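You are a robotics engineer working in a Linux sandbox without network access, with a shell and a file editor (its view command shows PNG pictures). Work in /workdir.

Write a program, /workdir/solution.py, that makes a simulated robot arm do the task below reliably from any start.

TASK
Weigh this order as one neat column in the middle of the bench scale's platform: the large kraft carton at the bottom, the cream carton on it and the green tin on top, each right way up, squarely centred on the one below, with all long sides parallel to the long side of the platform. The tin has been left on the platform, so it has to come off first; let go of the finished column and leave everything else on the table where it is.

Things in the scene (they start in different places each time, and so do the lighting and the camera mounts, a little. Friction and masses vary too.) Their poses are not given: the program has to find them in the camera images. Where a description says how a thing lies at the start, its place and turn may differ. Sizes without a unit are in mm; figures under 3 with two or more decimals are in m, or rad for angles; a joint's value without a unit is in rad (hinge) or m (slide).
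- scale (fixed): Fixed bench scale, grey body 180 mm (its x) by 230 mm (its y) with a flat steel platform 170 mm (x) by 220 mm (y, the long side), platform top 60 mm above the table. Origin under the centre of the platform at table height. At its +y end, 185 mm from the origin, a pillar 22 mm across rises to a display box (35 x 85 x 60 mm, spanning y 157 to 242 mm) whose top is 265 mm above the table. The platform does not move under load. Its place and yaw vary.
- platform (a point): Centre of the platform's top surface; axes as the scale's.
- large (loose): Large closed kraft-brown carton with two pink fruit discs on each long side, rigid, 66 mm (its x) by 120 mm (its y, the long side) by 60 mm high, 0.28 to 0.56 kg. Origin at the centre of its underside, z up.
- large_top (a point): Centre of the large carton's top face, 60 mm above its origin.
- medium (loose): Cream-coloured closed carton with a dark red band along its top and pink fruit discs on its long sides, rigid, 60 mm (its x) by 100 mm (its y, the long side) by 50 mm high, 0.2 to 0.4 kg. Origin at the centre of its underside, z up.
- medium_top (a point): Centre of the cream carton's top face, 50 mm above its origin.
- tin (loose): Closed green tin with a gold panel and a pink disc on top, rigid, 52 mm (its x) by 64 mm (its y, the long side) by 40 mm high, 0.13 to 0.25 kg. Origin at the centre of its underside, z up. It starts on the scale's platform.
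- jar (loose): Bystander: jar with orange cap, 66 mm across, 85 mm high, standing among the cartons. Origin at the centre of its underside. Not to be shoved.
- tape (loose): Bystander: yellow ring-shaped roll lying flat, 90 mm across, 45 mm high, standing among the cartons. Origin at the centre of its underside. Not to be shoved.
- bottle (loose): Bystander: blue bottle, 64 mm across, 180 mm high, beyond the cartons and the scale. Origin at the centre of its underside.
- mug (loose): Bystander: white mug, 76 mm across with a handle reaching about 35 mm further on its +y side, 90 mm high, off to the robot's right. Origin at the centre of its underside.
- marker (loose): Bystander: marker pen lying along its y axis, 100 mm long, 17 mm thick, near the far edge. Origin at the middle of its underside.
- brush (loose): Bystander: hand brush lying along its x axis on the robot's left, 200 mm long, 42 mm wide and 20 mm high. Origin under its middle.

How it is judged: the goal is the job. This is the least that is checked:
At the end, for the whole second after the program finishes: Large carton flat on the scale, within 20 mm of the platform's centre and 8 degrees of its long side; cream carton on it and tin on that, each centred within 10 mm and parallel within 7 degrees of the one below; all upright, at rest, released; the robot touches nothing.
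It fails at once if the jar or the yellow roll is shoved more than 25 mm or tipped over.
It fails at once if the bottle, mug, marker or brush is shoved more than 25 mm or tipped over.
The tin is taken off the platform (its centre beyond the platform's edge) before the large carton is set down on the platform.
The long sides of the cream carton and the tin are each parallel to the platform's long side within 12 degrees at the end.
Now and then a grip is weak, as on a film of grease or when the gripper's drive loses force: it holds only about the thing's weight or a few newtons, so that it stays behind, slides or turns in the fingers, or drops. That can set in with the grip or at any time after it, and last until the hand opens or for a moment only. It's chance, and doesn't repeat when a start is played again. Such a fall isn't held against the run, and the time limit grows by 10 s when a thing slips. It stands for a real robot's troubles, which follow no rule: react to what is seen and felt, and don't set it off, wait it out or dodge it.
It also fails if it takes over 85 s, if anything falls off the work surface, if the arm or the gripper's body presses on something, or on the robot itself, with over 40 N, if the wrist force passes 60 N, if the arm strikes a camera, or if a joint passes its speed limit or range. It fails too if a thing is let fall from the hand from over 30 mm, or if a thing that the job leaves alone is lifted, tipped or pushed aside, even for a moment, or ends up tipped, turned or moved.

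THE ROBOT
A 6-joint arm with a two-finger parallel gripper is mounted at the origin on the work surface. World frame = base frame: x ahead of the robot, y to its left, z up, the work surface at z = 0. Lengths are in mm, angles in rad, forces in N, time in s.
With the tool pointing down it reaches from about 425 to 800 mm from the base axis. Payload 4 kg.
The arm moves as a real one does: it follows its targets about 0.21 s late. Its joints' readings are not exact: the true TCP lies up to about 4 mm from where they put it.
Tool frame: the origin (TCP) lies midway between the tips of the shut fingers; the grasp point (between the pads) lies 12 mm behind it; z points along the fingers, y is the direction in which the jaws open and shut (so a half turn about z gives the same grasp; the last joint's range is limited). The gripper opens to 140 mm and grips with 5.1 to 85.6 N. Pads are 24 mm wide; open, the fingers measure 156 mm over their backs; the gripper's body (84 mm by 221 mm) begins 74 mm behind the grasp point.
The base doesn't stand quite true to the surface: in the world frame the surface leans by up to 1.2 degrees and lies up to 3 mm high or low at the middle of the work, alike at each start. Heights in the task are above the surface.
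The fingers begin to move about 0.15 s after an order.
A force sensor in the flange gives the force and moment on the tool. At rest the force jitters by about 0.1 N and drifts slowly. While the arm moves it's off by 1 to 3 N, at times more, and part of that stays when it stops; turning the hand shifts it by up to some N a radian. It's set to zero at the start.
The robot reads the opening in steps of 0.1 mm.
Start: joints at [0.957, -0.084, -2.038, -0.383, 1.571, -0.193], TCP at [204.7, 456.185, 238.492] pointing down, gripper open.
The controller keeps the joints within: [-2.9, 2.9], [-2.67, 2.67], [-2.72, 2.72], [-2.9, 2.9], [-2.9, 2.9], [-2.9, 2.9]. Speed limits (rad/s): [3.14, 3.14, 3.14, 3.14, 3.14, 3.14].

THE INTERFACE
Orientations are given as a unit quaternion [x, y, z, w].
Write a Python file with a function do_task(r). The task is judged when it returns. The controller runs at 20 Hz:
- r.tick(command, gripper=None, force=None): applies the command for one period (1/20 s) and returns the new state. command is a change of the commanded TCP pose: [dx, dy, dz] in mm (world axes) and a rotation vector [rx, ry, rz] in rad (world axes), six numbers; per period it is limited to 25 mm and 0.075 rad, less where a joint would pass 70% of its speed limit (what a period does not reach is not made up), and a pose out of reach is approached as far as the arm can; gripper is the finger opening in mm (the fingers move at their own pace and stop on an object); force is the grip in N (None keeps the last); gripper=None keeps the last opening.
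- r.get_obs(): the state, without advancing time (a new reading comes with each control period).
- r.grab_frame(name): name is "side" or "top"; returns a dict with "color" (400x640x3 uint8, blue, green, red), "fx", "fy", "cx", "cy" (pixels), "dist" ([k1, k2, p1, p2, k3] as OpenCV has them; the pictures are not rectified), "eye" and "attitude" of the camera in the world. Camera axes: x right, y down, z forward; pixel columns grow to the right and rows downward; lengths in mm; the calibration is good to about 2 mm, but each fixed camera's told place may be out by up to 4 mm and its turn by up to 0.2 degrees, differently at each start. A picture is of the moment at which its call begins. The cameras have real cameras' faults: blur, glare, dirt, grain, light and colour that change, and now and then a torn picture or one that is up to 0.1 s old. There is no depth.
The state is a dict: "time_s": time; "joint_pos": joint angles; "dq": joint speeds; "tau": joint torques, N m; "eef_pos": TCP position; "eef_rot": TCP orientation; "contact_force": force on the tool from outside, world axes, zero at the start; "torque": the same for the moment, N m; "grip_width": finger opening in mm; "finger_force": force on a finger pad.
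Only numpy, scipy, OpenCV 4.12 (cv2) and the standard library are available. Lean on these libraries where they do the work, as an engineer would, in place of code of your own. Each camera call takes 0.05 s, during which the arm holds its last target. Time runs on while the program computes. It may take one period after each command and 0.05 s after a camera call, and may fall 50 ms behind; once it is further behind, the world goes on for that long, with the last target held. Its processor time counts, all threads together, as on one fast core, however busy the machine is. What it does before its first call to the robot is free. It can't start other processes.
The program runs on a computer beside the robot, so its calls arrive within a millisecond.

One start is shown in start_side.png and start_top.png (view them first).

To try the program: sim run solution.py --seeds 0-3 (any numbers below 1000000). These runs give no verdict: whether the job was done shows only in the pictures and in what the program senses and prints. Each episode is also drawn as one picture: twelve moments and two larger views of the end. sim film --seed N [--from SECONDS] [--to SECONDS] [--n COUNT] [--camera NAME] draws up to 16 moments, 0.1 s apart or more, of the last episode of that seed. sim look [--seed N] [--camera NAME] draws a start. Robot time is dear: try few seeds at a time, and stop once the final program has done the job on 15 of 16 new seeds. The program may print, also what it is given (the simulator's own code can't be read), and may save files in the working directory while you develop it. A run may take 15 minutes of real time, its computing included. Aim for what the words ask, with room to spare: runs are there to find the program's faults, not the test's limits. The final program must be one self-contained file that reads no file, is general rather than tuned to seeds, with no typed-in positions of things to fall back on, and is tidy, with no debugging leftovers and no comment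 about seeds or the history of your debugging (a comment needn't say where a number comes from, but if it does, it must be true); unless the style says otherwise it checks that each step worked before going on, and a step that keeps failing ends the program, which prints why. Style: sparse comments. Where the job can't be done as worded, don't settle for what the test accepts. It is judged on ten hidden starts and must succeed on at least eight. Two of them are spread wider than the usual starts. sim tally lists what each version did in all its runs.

View /workdir/start_side.png

View /workdir/start_top.png

```bash
cd /workdir; ls -la; sim --help; nproc; python3 -V; python3 -c "import scipy,numpy;print(scipy.__version__,numpy.__version__)"
```

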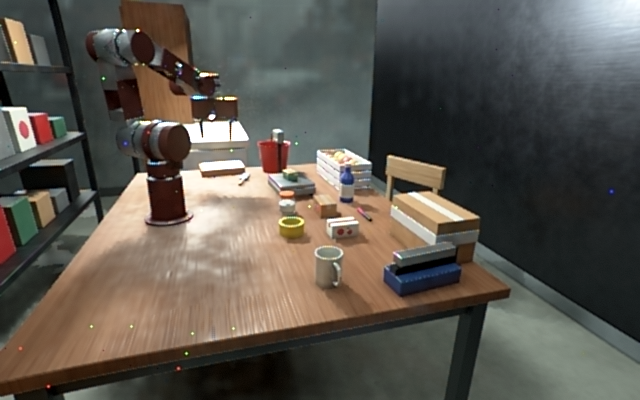

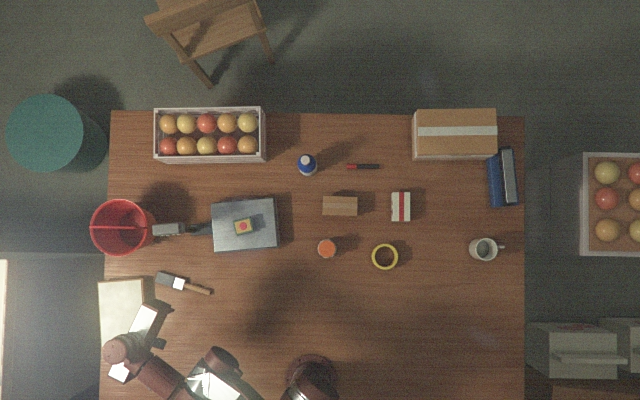

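```text
total 768
drwxr-xr-x  3 agent agent   4096 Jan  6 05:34 .
drwxr-xr-x 23 root  root    4096 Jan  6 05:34 ..
drwxr-xr-x  2 agent agent   4096 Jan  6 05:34 pics
-rw-r--r--  1 agent agent 330679 Jan  1  1970 start_side.png
-rw-r--r--  1 agent agent 441424 Jan  1  1970 start_top.png
usage: sim [-h] {run,look,film,tally} ...

positional arguments:
  {run,look,film,tally}

options:
  -h, --help            show this help message and exit
4
Python 3.13.15
1.16.1 2.3.5
```

```bash
cd /workdir; sim run --help; sim look --help; sim film --help; ls pics; python3 -c "
import cv2
a=cv2.imread('start_top.png')[130:300,130:440];cv2.imwrite('pics/a.png',cv2.resize(a,None,fx=5,fy=5,interpolation=cv2.INTER_CUBIC))
a=cv2.imread('start_side.png')[115:255,240:400];cv2.imwrite('pics/b.png',cv2.resize(a,None,fx=7,fy=7,interpolation=cv2.INTER_CUBIC))"
```

View /workdir/pics/a.png

View /workdir/pics/b.png

```text
usage: sim run [-h] [--seeds SEEDS] [--film] program

positional arguments:
  program

options:
  -h, --help     show this help message and exit
  --seeds SEEDS
  --film
usage: sim look [-h] [--seed SEED] [--camera CAMERA]

options:
  -h, --help       show this help message and exit
  --seed SEED
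  --camera CAMERA
usage: sim film [-h] [--seed SEED] [--from START] [--to STOP] [--n N]
                [--camera CAMERA]

options:
  -h, --help       show this help message and exit
  --seed SEED
  --from START
  --to STOP
  --n N
  --camera CAMERA
```

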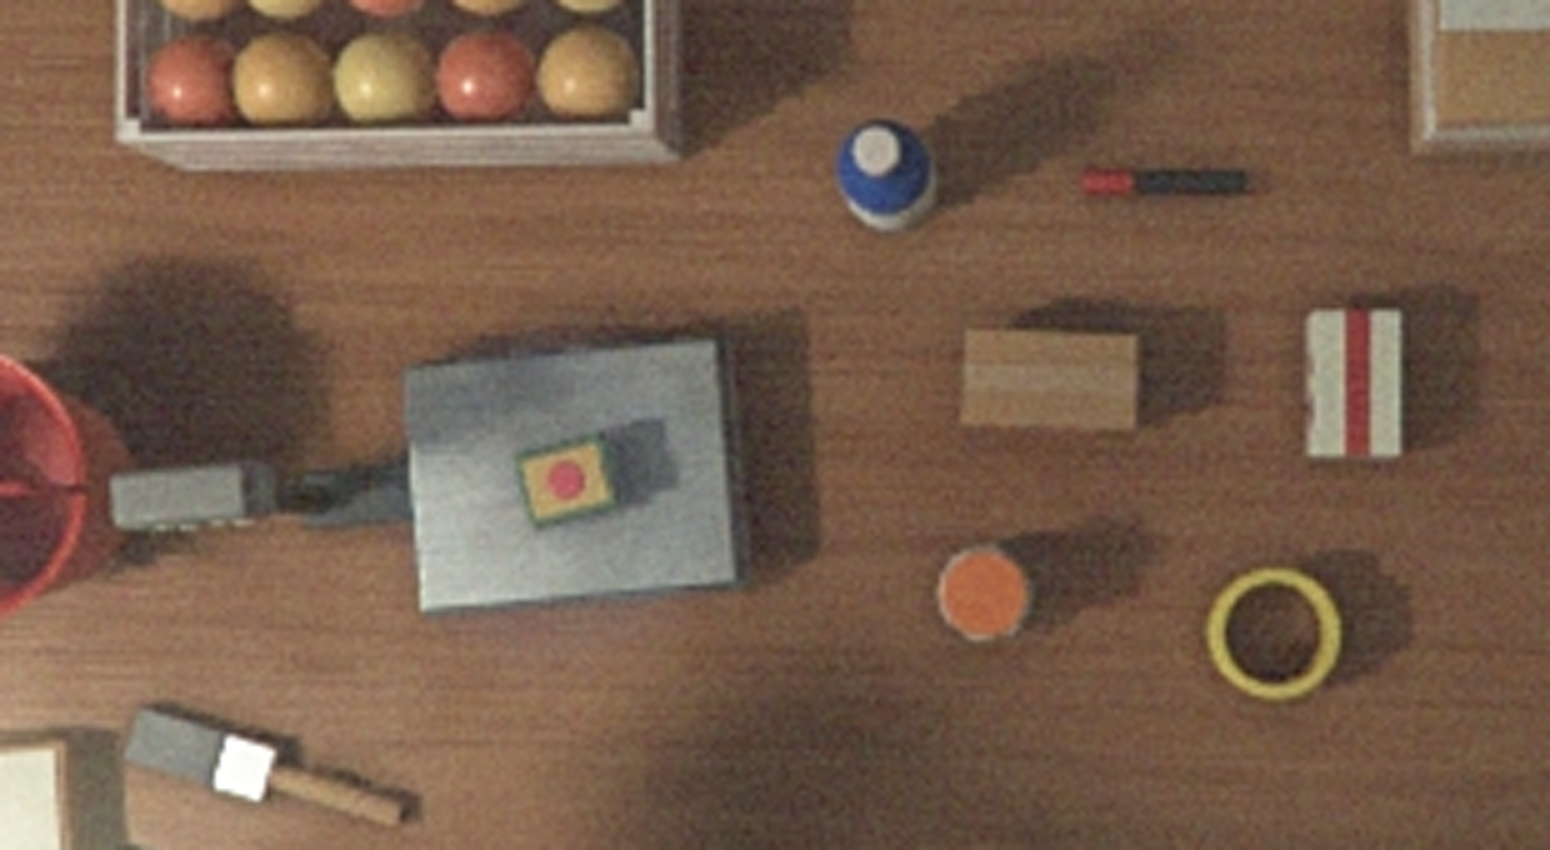

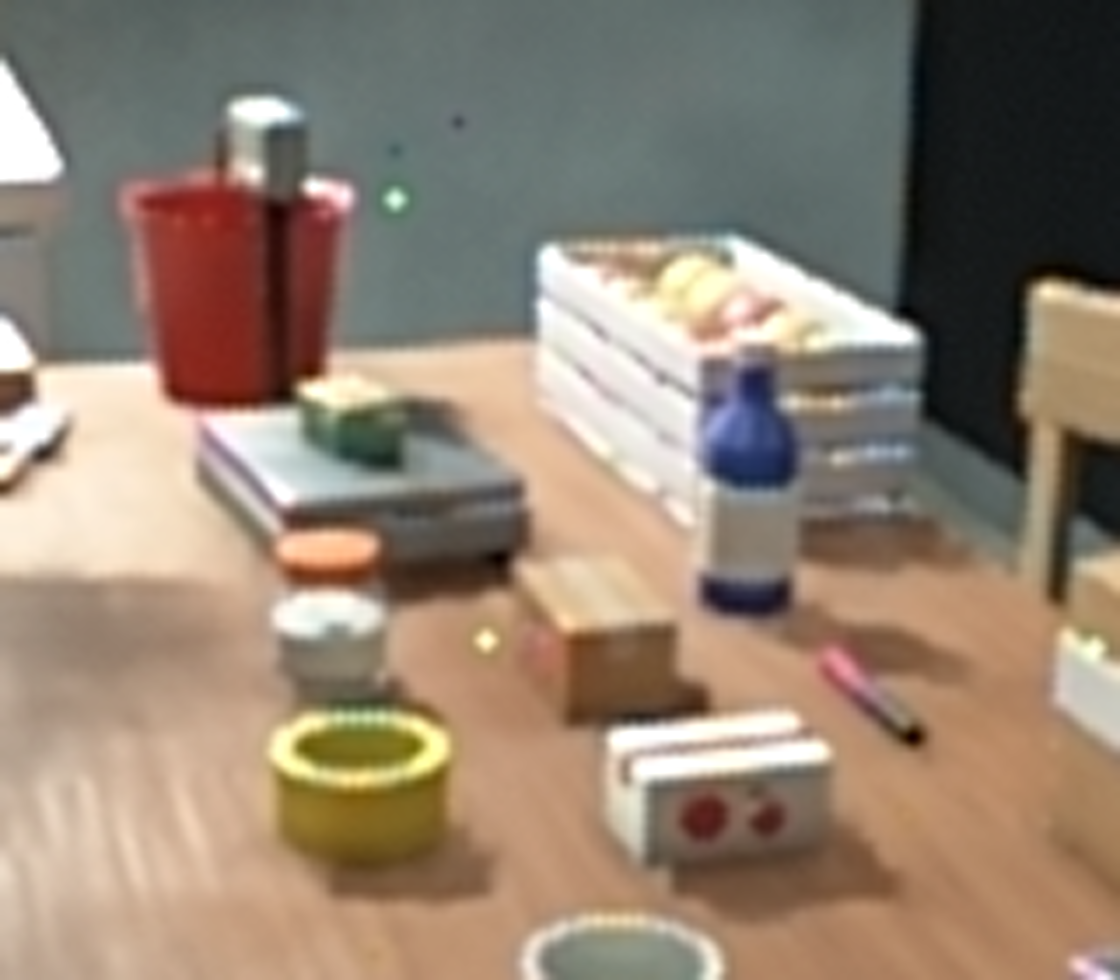

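```bash
cd /workdir; for s in 0 1 2 3 4 5 6 7; do sim look --seed $s --camera top; done; ls -la pics; sim tally
```

```text
picture: /workdir/pics/look_1.png
picture: /workdir/pics/look_2.png
picture: /workdir/pics/look_3.png
picture: /workdir/pics/look_4.png
picture: /workdir/pics/look_5.png
picture: /workdir/pics/look_6.png
picture: /workdir/pics/look_7.png
picture: /workdir/pics/look_8.png
total 5080
drwxr-xr-x 2 agent agent    4096 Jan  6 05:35 .
drwxr-xr-x 3 agent agent    4096 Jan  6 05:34 ..
-rw-r--r-- 1 agent agent 1241993 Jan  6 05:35 a.png
-rw-r--r-- 1 agent agent  884339 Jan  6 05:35 b.png
-rw-r--r-- 1 agent agent  350951 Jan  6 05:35 look_1.png
-rw-r--r-- 1 agent agent  352371 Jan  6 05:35 look_2.png
-rw-r--r-- 1 agent agent  453893 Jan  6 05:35 look_3.png
-rw-r--r-- 1 agent agent  372390 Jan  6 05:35 look_4.png
-rw-r--r-- 1 agent agent  352251 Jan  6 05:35 look_5.png
-rw-r--r-- 1 agent agent  351964 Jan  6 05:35 look_6.png
-rw-r--r-- 1 agent agent  466288 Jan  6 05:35 look_7.png
-rw-r--r-- 1 agent agent  355768 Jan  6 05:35 look_8.png
no runs yet
```

```bash
cd /workdir; python3 -c "
import cv2,numpy as np
I=[cv2.imread(f'pics/look_{i}.png') for i in range(1,9)];print(I[0].shape)
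cv2.imwrite('pics/a.png',np.vstack([np.hstack(I[i:i+2]) for i in range(0,8,2)]))"
```

View /workdir/pics/a.png

```text
(400, 640, 3)
```

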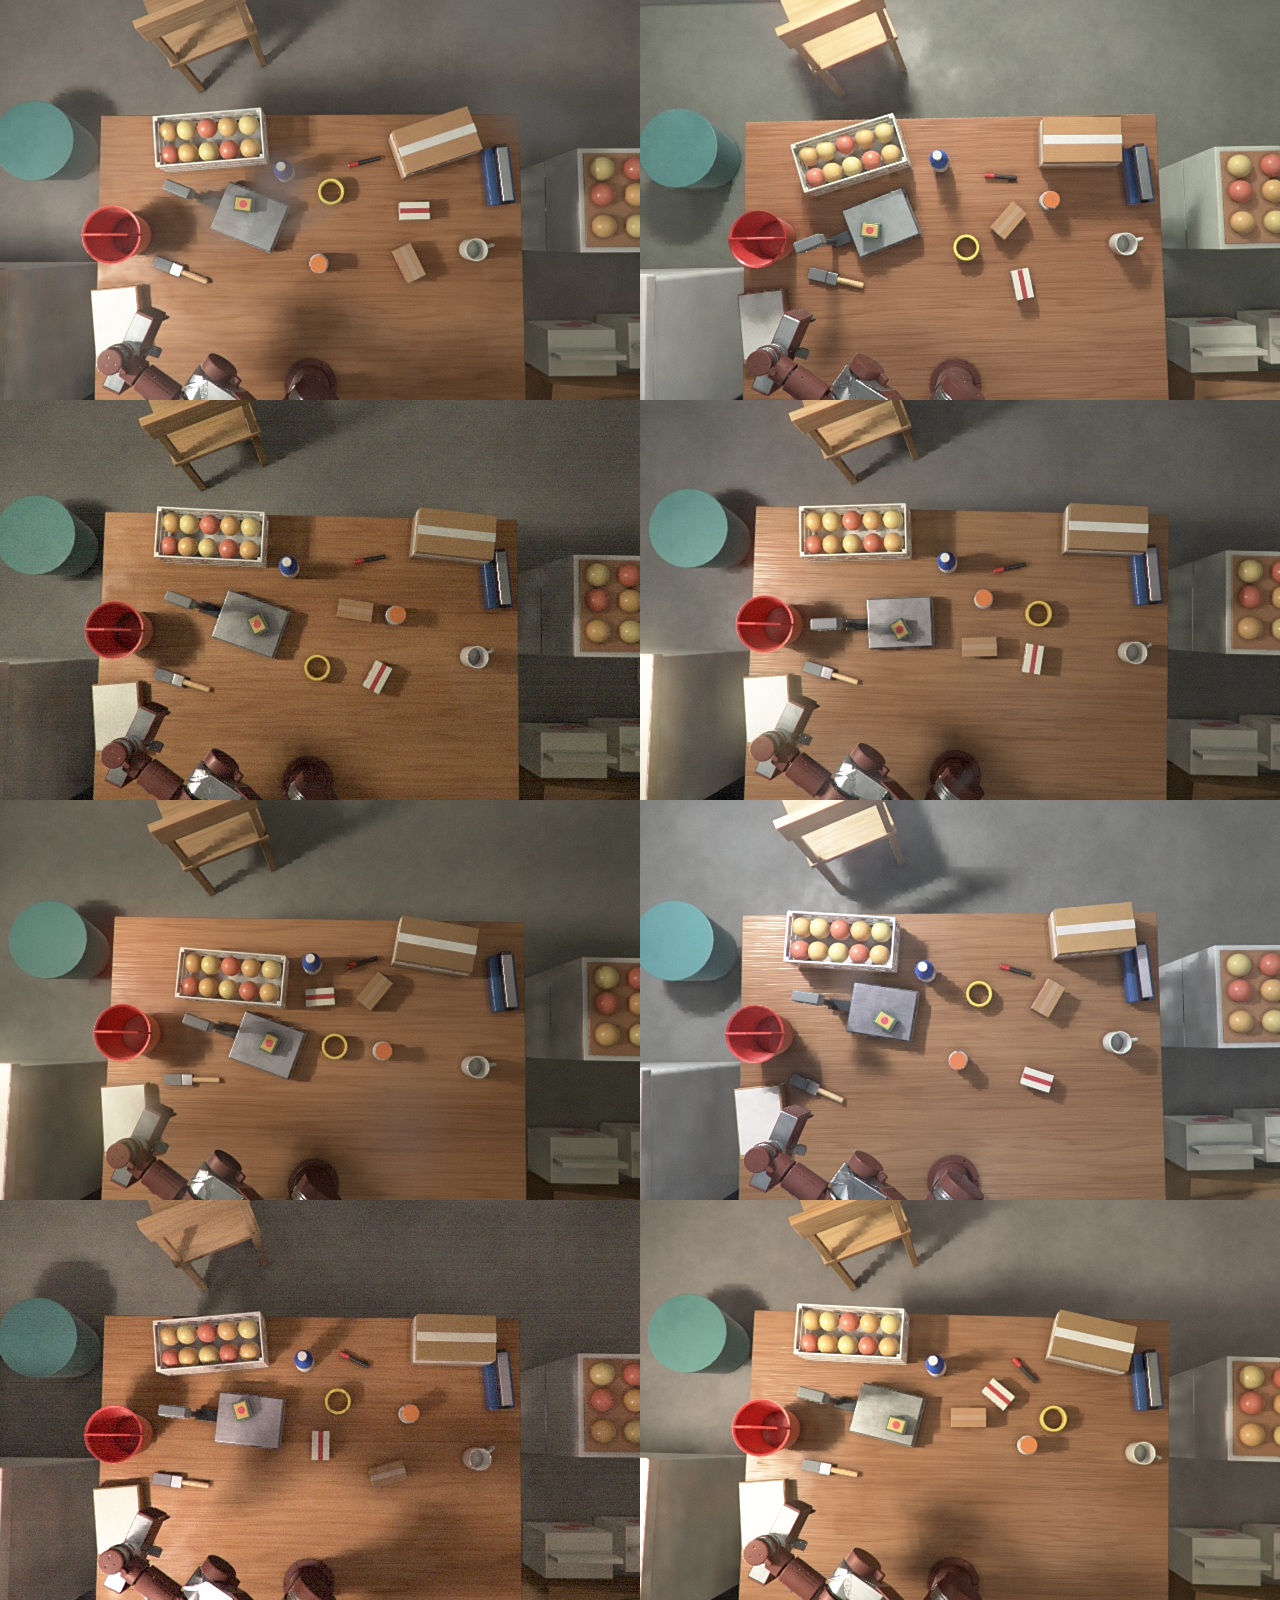

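```bash
cd /workdir; mkdir -p data dev; cat > dev/cap.py <<'E'
import pickle,os,time,numpy as np
def do_task(r):
    F={'top':[],'side':[]}
    o=r.get_obs()
    for i in range(6):
        F['top'].append(r.grab_frame('top'))
        if i<4: F['side'].append(r.grab_frame('side'))
    n=f"/workdir/data/cap_{time.time_ns()}.pkl"
    pickle.dump((o,F),open(n,'wb'))
    print(n,r.get_obs()['time_s'])
    if len(os.listdir('/workdir/data'))<3:
        print(o)
        for k in F: print({a:b for a,b in F[k][0].items() if a!='color'})
E
time sim run dev/cap.py --seeds 0-3; ls data pics
```

```text
seed 0: ran (1.8 s)
  peaks (forces smoothed over 0.04 s; joint_speed as a share of its limit): {'wrist_N': 0.07, 'joint_speed': 0.0}
  printed:
    /workdir/data/cap_1799213758212035830.pkl 0.5
    {'time_s': 0.0, 'joint_pos': array([ 0.95652073, -0.08378137, -2.03798368, -0.37858118,  1.57085821,
           -0.19250544]), 'dq': array([ 5.74171896e-05, -7.70067947e-04, -2.19396570e-03, -1.39352633e-03,
           -2.47193243e-03, -6.78801512e-04]), 'tau': array([ 4.49708286e-02, -2.61806031e+01,  2.75852475e+01, -6.17188441e+00,
           -2.70398199e-02,  2.18291213e-02]), 'eef_pos': array([203.94909605, 455.1642568 , 237.37070839]), 'eef_rot': array([ 0.8394546 ,  0.54342446, -0.00225004,  0.0008706 ]), 'contact_force': array([0., 0., 0.]), 'torque': array([-4.51649696e-05, -6.35485552e-04,  3.84411819e-04]), 'finger_force': 0.0, 'grip_width': 140.488}
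    {'fx': 502.8888888888889, 'fy': 502.8888888888889, 'cx': 334.5, 'cy': 212.05555555555557, 'dist': array([-0.0103,  0.    ,  0.    ,  0.    ,  0.    ]), 'eye': array([ 495.60182106, -112.21230364, 1777.95389526]), 'attitude': array([-0.70451286,  0.70902576, -0.01571025,  0.02640628])}
    {'fx': 352.73333333333335, 'fy': 352.73333333333335, 'cx': 319.5, 'cy': 199.5, 'dist': array([-0.05,  0.06,  0.  ,  0.  ,  0.  ]), 'eye': array([  203.60240486, -1415.46570626,   488.98223294]), 'attitude': array([ 0.79512318, -0.11367838,  0.08859956, -0.58907255])}
seed 1: ran (1.8 s)
  peaks (forces smoothed over 0.04 s; joint_speed as a share of its limit): {'wrist_N': 0.07, 'joint_speed': 0.0}
  printed:
    /workdir/data/cap_1799213758367115867.pkl 0.5
seed 2: ran (1.8 s)
  peaks (forces smoothed over 0.04 s; joint_speed as a share of its limit): {'wrist_N': 0.07, 'joint_speed': 0.0}
  printed:
    /workdir/data/cap_1799213758340953335.pkl 0.5
seed 3: ran (1.8 s)
  peaks (forces smoothed over 0.04 s; joint_speed as a share of its limit): {'wrist_N': 0.07, 'joint_speed': 0.0}
  printed:
    /workdir/data/cap_1799213758023933075.pkl 0.5
    {'time_s': 0.0, 'joint_pos': array([ 0.95652418, -0.08377944, -2.03798807, -0.3785817 ,  1.57086229,
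           -0.19250013]), 'dq': array([-0.00226104,  0.0011464 ,  0.00043164,  0.00091345, -0.00096807,
           -0.0018617 ]), 'tau': array([-5.53987038e-04, -2.63812902e+01,  2.75708059e+01, -6.11168719e+00,
            3.69489611e-03, -7.85559330e-03]), 'eef_pos': array([203.94570808, 455.16422533, 237.36761783]), 'eef_rot': array([ 0.83945511,  0.54342368, -0.00225349,  0.00086979]), 'contact_force': array([0., 0., 0.]), 'torque': array([-0.00579856,  0.00090821,  0.00442039]), 'finger_force': 0.0, 'grip_width': 140.488}
    {'fx': 502.8888888888889, 'fy': 502.8888888888889, 'cx': 334.5, 'cy': 212.05555555555557, 'dist': array([-0.0103,  0.    ,  0.    ,  0.    ,  0.    ]), 'eye': array([ 503.48102117, -101.8497348 , 1805.18938686]), 'attitude': array([ 0.71493823, -0.69876169,  0.00727994, -0.02329005])}
    {'fx': 352.73333333333335, 'fy': 352.73333333333335, 'cx': 319.5, 'cy': 199.5, 'dist': array([-0.05,  0.06,  0.  ,  0.  ,  0.  ]), 'eye': array([  183.193575  , -1393.52731337,   489.07304376]), 'attitude': array([ 0.79440319, -0.11720671,  0.09110781, -0.58896989])}
4 run
data:
cap_1799213758023933075.pkl
cap_1799213758212035830.pkl
cap_1799213758340953335.pkl
cap_1799213758367115867.pkl

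pics:
a.png
b.png
look_1.png
look_2.png
look_3.png
look_4.png
look_5.png
look_6.png
look_7.png
look_8.png

real	0m6.711s
user	0m0.028s
sys	0m0.008s
```

```bash
cd /workdir; sim run dev/cap.py --seeds 4-31 > /tmp/o; python3 - <<'E'
import re,os
t=open('/tmp/o').read()
m={0:'cap_1799213758212035830.pkl',1:'cap_1799213758367115867.pkl',2:'cap_1799213758340953335.pkl',3:'cap_1799213758023933075.pkl'}
for s,n in re.findall(r'seed (\d+):.*?data/(cap_\d+.pkl)',t,re.S): m[int(s)]=n
for s,n in m.items(): os.rename('data/'+n,f'data/s{s}.pkl')
E
cat > dev/mont.py <<'E'
import pickle,cv2,numpy as np,sys
cam=sys.argv[1]; T=[]
for s in range(int(sys.argv[2]),int(sys.argv[3])):
    o,F=pickle.load(open(f'data/s{s}.pkl','rb'))
    a=np.median([f['color'] for f in F[cam]],0).astype(np.uint8)
    a=cv2.resize(a[125:325,140:500],None,fx=1.4,fy=1.4,interpolation=cv2.INTER_CUBIC) if cam=='top' else cv2.resize(a[130:270,230:410],None,fx=2.7,fy=2.7,interpolation=cv2.INTER_CUBIC)
    cv2.putText(a,str(s),(3,20),0,.7,(255,255,255),2);T.append(a)
cv2.imwrite(sys.argv[4],np.vstack([np.hstack(T[i:i+4]) for i in range(0,len(T),4)]))
E
python3 dev/mont.py top 0 16 pics/a.png;python3 dev/mont.py top 16 32 pics/b.png; python3 dev/mont.py side 0 12 pics/c.png
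```

View /workdir/pics/a.png

View /workdir/pics/b.png

View /workdir/pics/c.png

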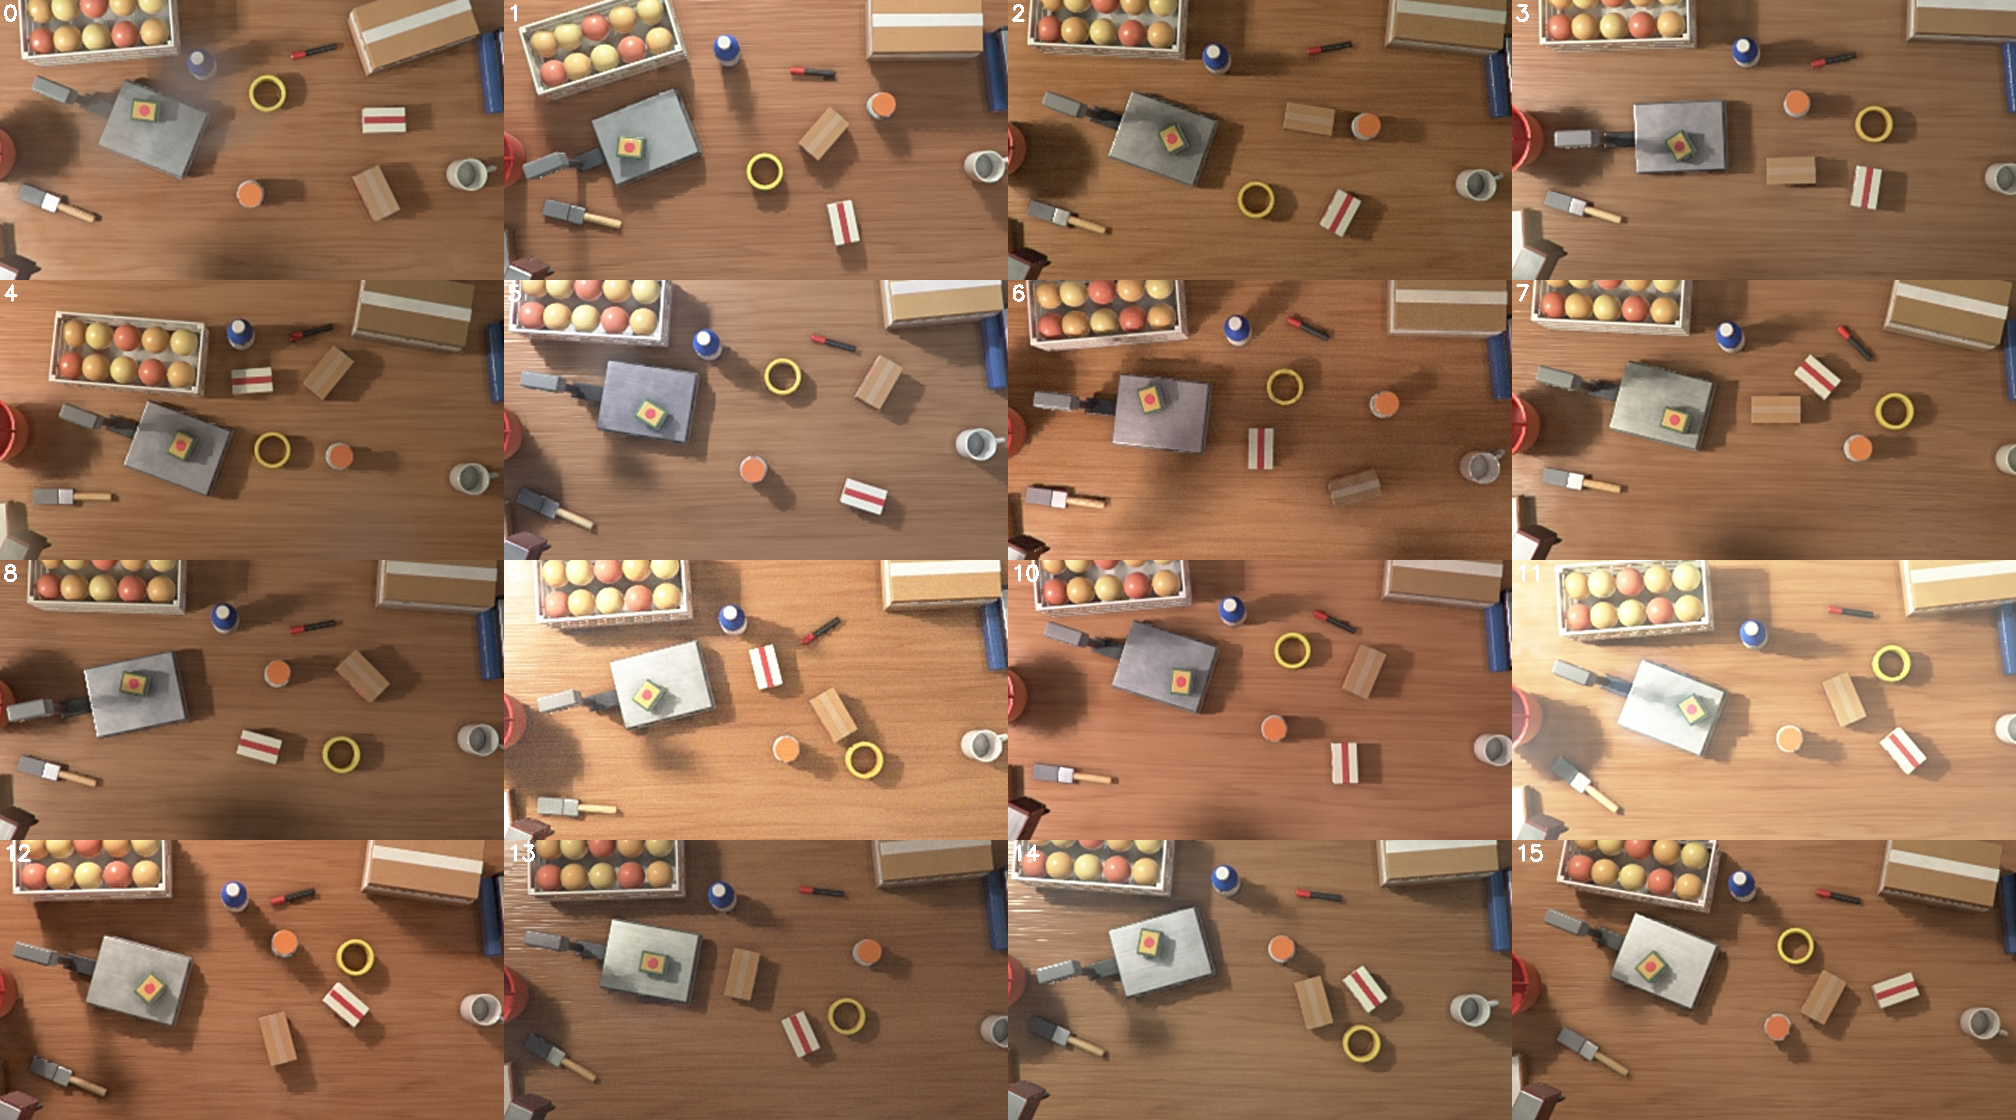

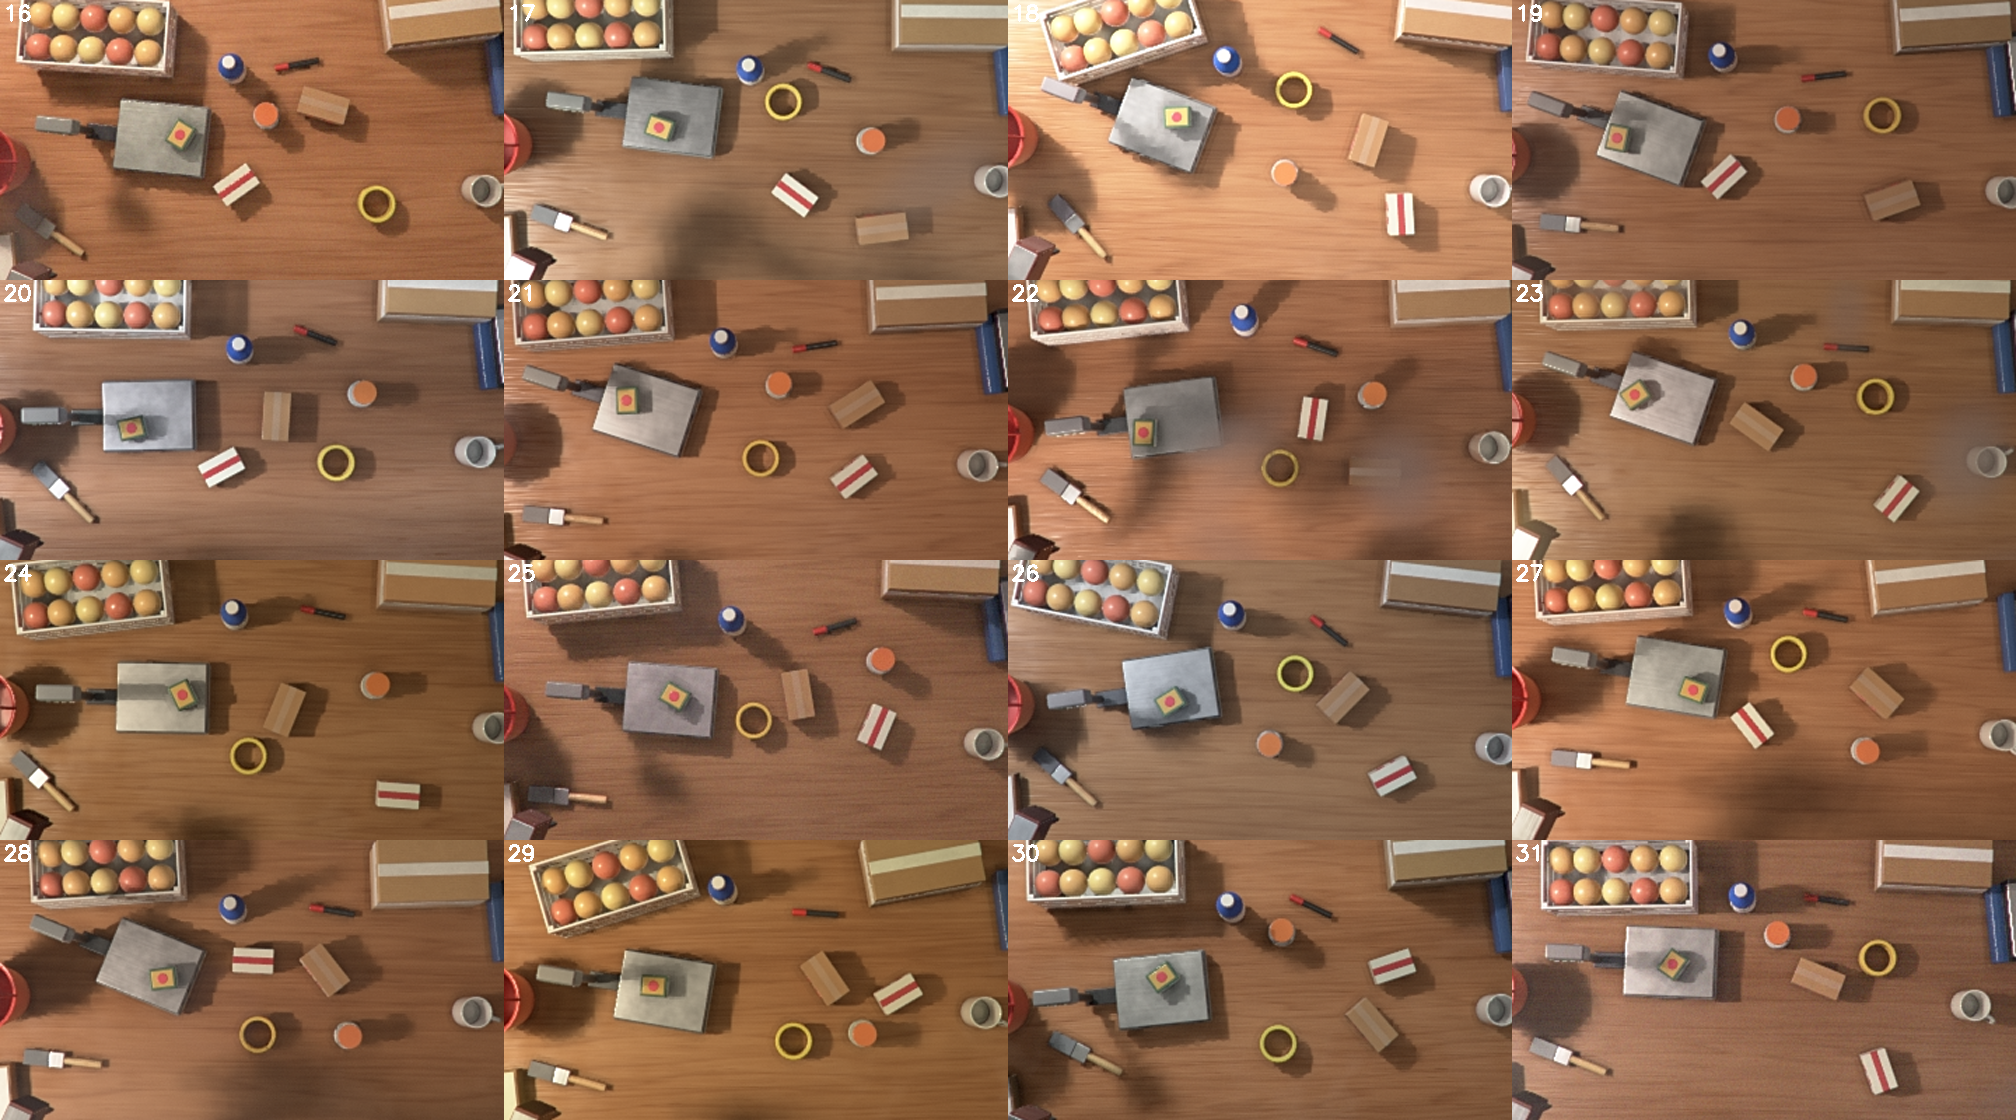

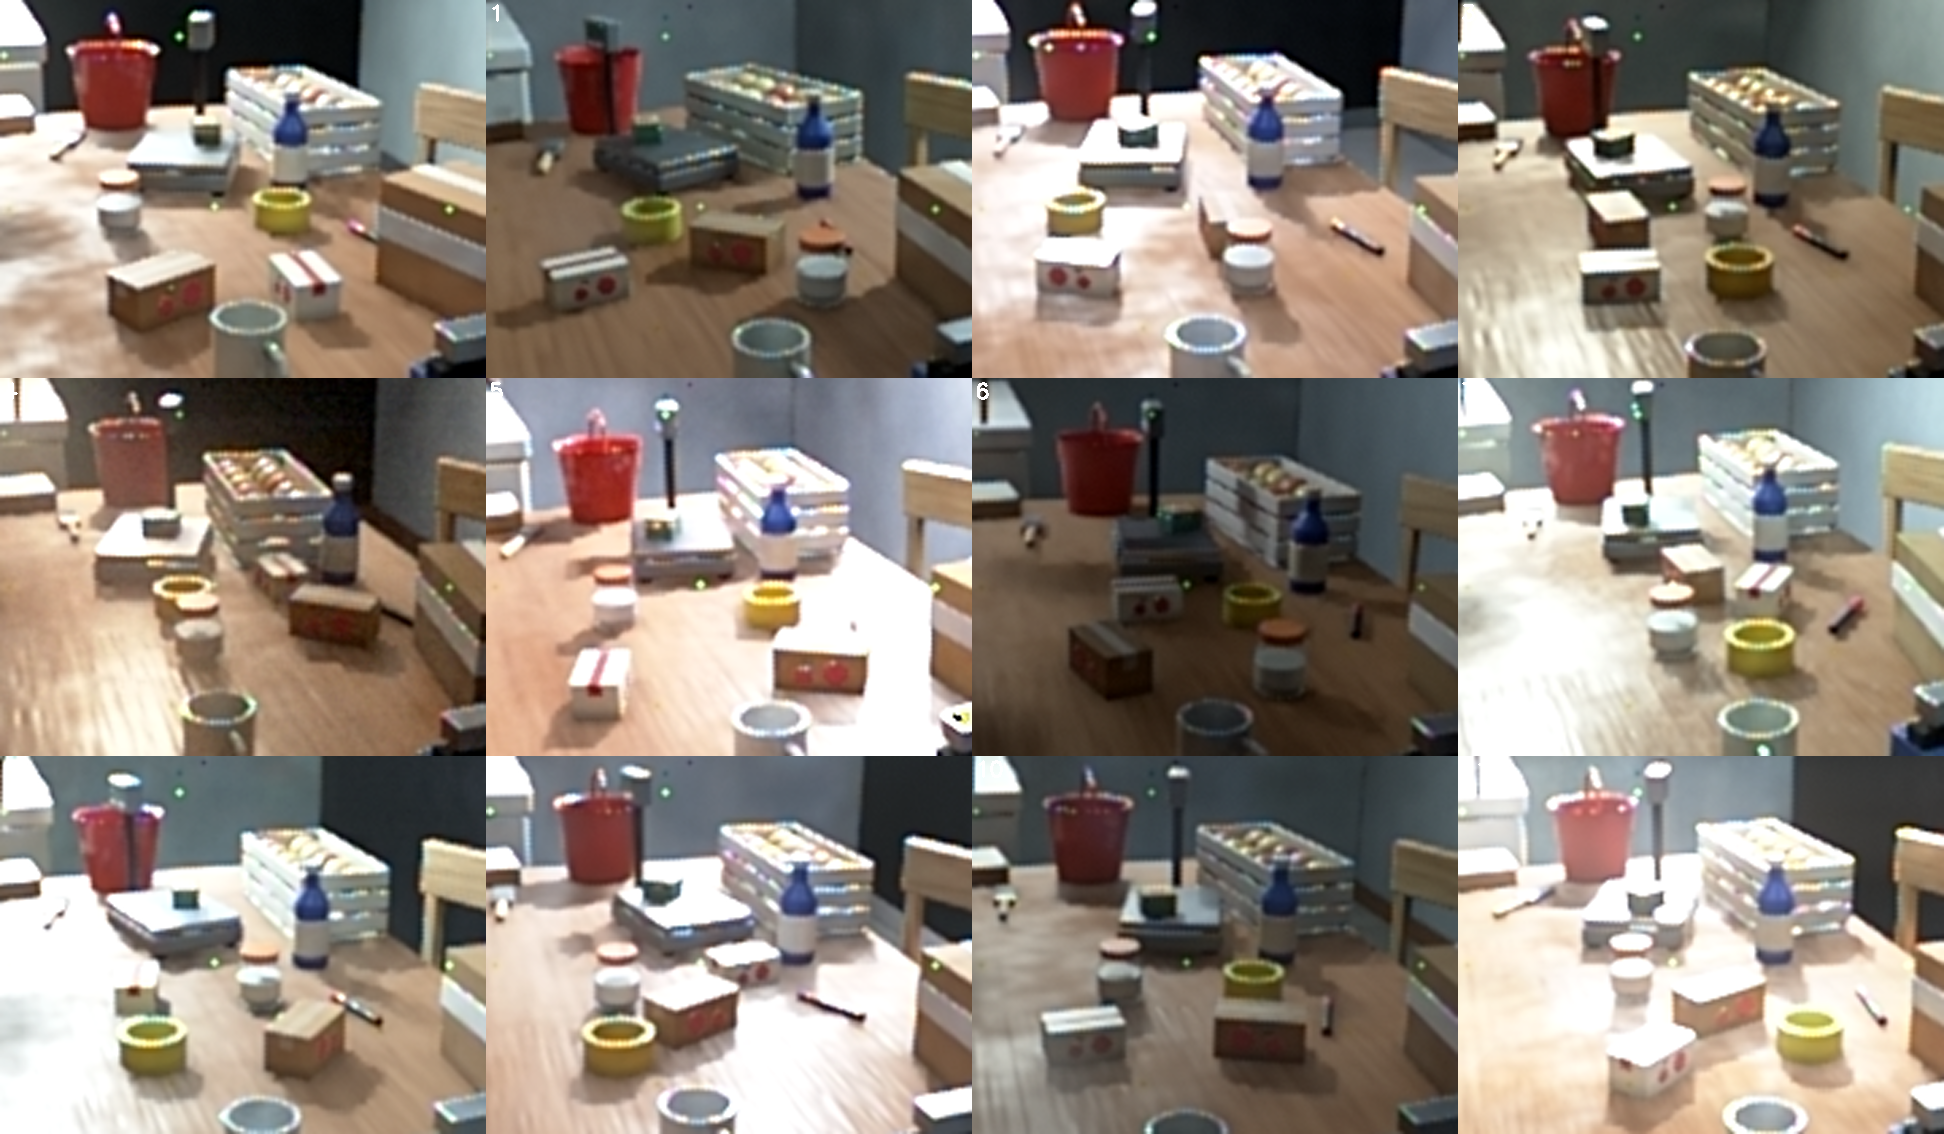

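```bash
cd /workdir; cat > dev/rect.py <<'E'
import pickle,cv2,numpy as np
from scipy.spatial.transform import Rotation as R
def proj(f,P):
    c=(P-f['eye'])@R.from_quat(f['attitude']).as_matrix()
    x=c[...,:2]/c[...,2:];r2=(x*x).sum(-1,keepdims=True);d=f['dist']
    return (x*(1+d[0]*r2+d[1]*r2*r2)*[f['fx'],f['fy']]+[f['cx'],f['cy']]).astype(np.float32)
def rect(f,img,z,x0,x1,y0,y1,s):
    X,Y=np.meshgrid(np.arange(x1,x0,-s),np.arange(y1,y0,-s),indexing='ij')
    return cv2.remap(img,proj(f,np.dstack([X,Y,X*0+z])),None,cv2.INTER_CUBIC)
if __name__=='__main__':
    T=[]
    for s in (3,22,6,11):
        o,F=pickle.load(open(f'data/s{s}.pkl','rb'))
        A=np.array([f['color'] for f in F['top']],np.float32)
        print(s,A.mean((1,2)).round(1).tolist(),A.std(0).mean(),[cv2.phaseCorrelate(A[0,...,1].copy(),a[...,1].copy())[0] for a in A[1:3]], F['top'][0]['eye']-F['top'][3]['eye'])
        a=rect(F['top'][0],A.mean(0),60,330,800,-500,480,1)
        T.append(a)
    cv2.imwrite('pics/a.png',np.vstack([np.hstack(T[:2]),np.hstack(T[2:])]))
E
python3 dev/rect.py
```

View /workdir/pics/a.png

```text
3 [[83.0, 98.80000305175781, 116.19999694824219], [83.0, 98.80000305175781, 116.19999694824219], [82.4000015258789, 98.19999694824219, 115.4000015258789], [82.9000015258789, 98.69999694824219, 116.0999984741211], [71.80000305175781, 85.9000015258789, 101.4000015258789], [83.0, 98.80000305175781, 116.0999984741211]] 5.18812 [(-0.007135146845939744, 0.00022654021205426034), (-0.00692091906847736, -0.0072047453504637815)] [0. 0. 0.]
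22 [[76.0999984741211, 92.30000305175781, 116.5999984741211], [75.9000015258789, 92.0999984741211, 116.4000015258789], [70.0, 85.30000305175781, 108.0999984741211], [76.0999984741211, 92.5999984741211, 116.80000305175781], [76.19999694824219, 92.5999984741211, 116.9000015258789], [76.9000015258789, 93.4000015258789, 117.80000305175781]] 10.547826 [(0.024110916961831208, -0.02516746600588249), (0.02591583942029274, -0.036315365797065624)] [0. 0. 0.]
6 [[71.30000305175781, 89.0999984741211, 115.4000015258789], [58.599998474121094, 73.9000015258789, 96.4000015258789], [93.5999984741211, 116.19999694824219, 147.60000610351562], [64.30000305175781, 80.69999694824219, 104.9000015258789], [71.30000305175781, 89.30000305175781, 115.5999984741211], [71.0999984741211, 89.0999984741211, 115.4000015258789]] 14.1636305 [(-0.009023982639234873, 0.02335001828700456), (0.009456903124828386, -0.003071250091721822)] [0. 0. 0.]
11 [[146.60000610351562, 170.0, 187.60000610351562], [146.5, 169.89999389648438, 187.8000030517578], [146.1999969482422, 169.0, 186.89999389648438], [169.89999389648438, 193.8000030517578, 210.1999969482422], [139.60000610351562, 161.89999389648438, 179.1999969482422], [146.0, 168.6999969482422, 186.3000030517578]] 18.737606 [(-0.0016611637577739202, -0.005417299000271214), (-0.0020793403218704043, 0.001499425775648433)] [0. 0. 0.]
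[ WARN:0@0.804] global loadsave.cpp:1063 imwrite_ Unsupported depth image for selected encoder is fallbacked to CV_8U.
```

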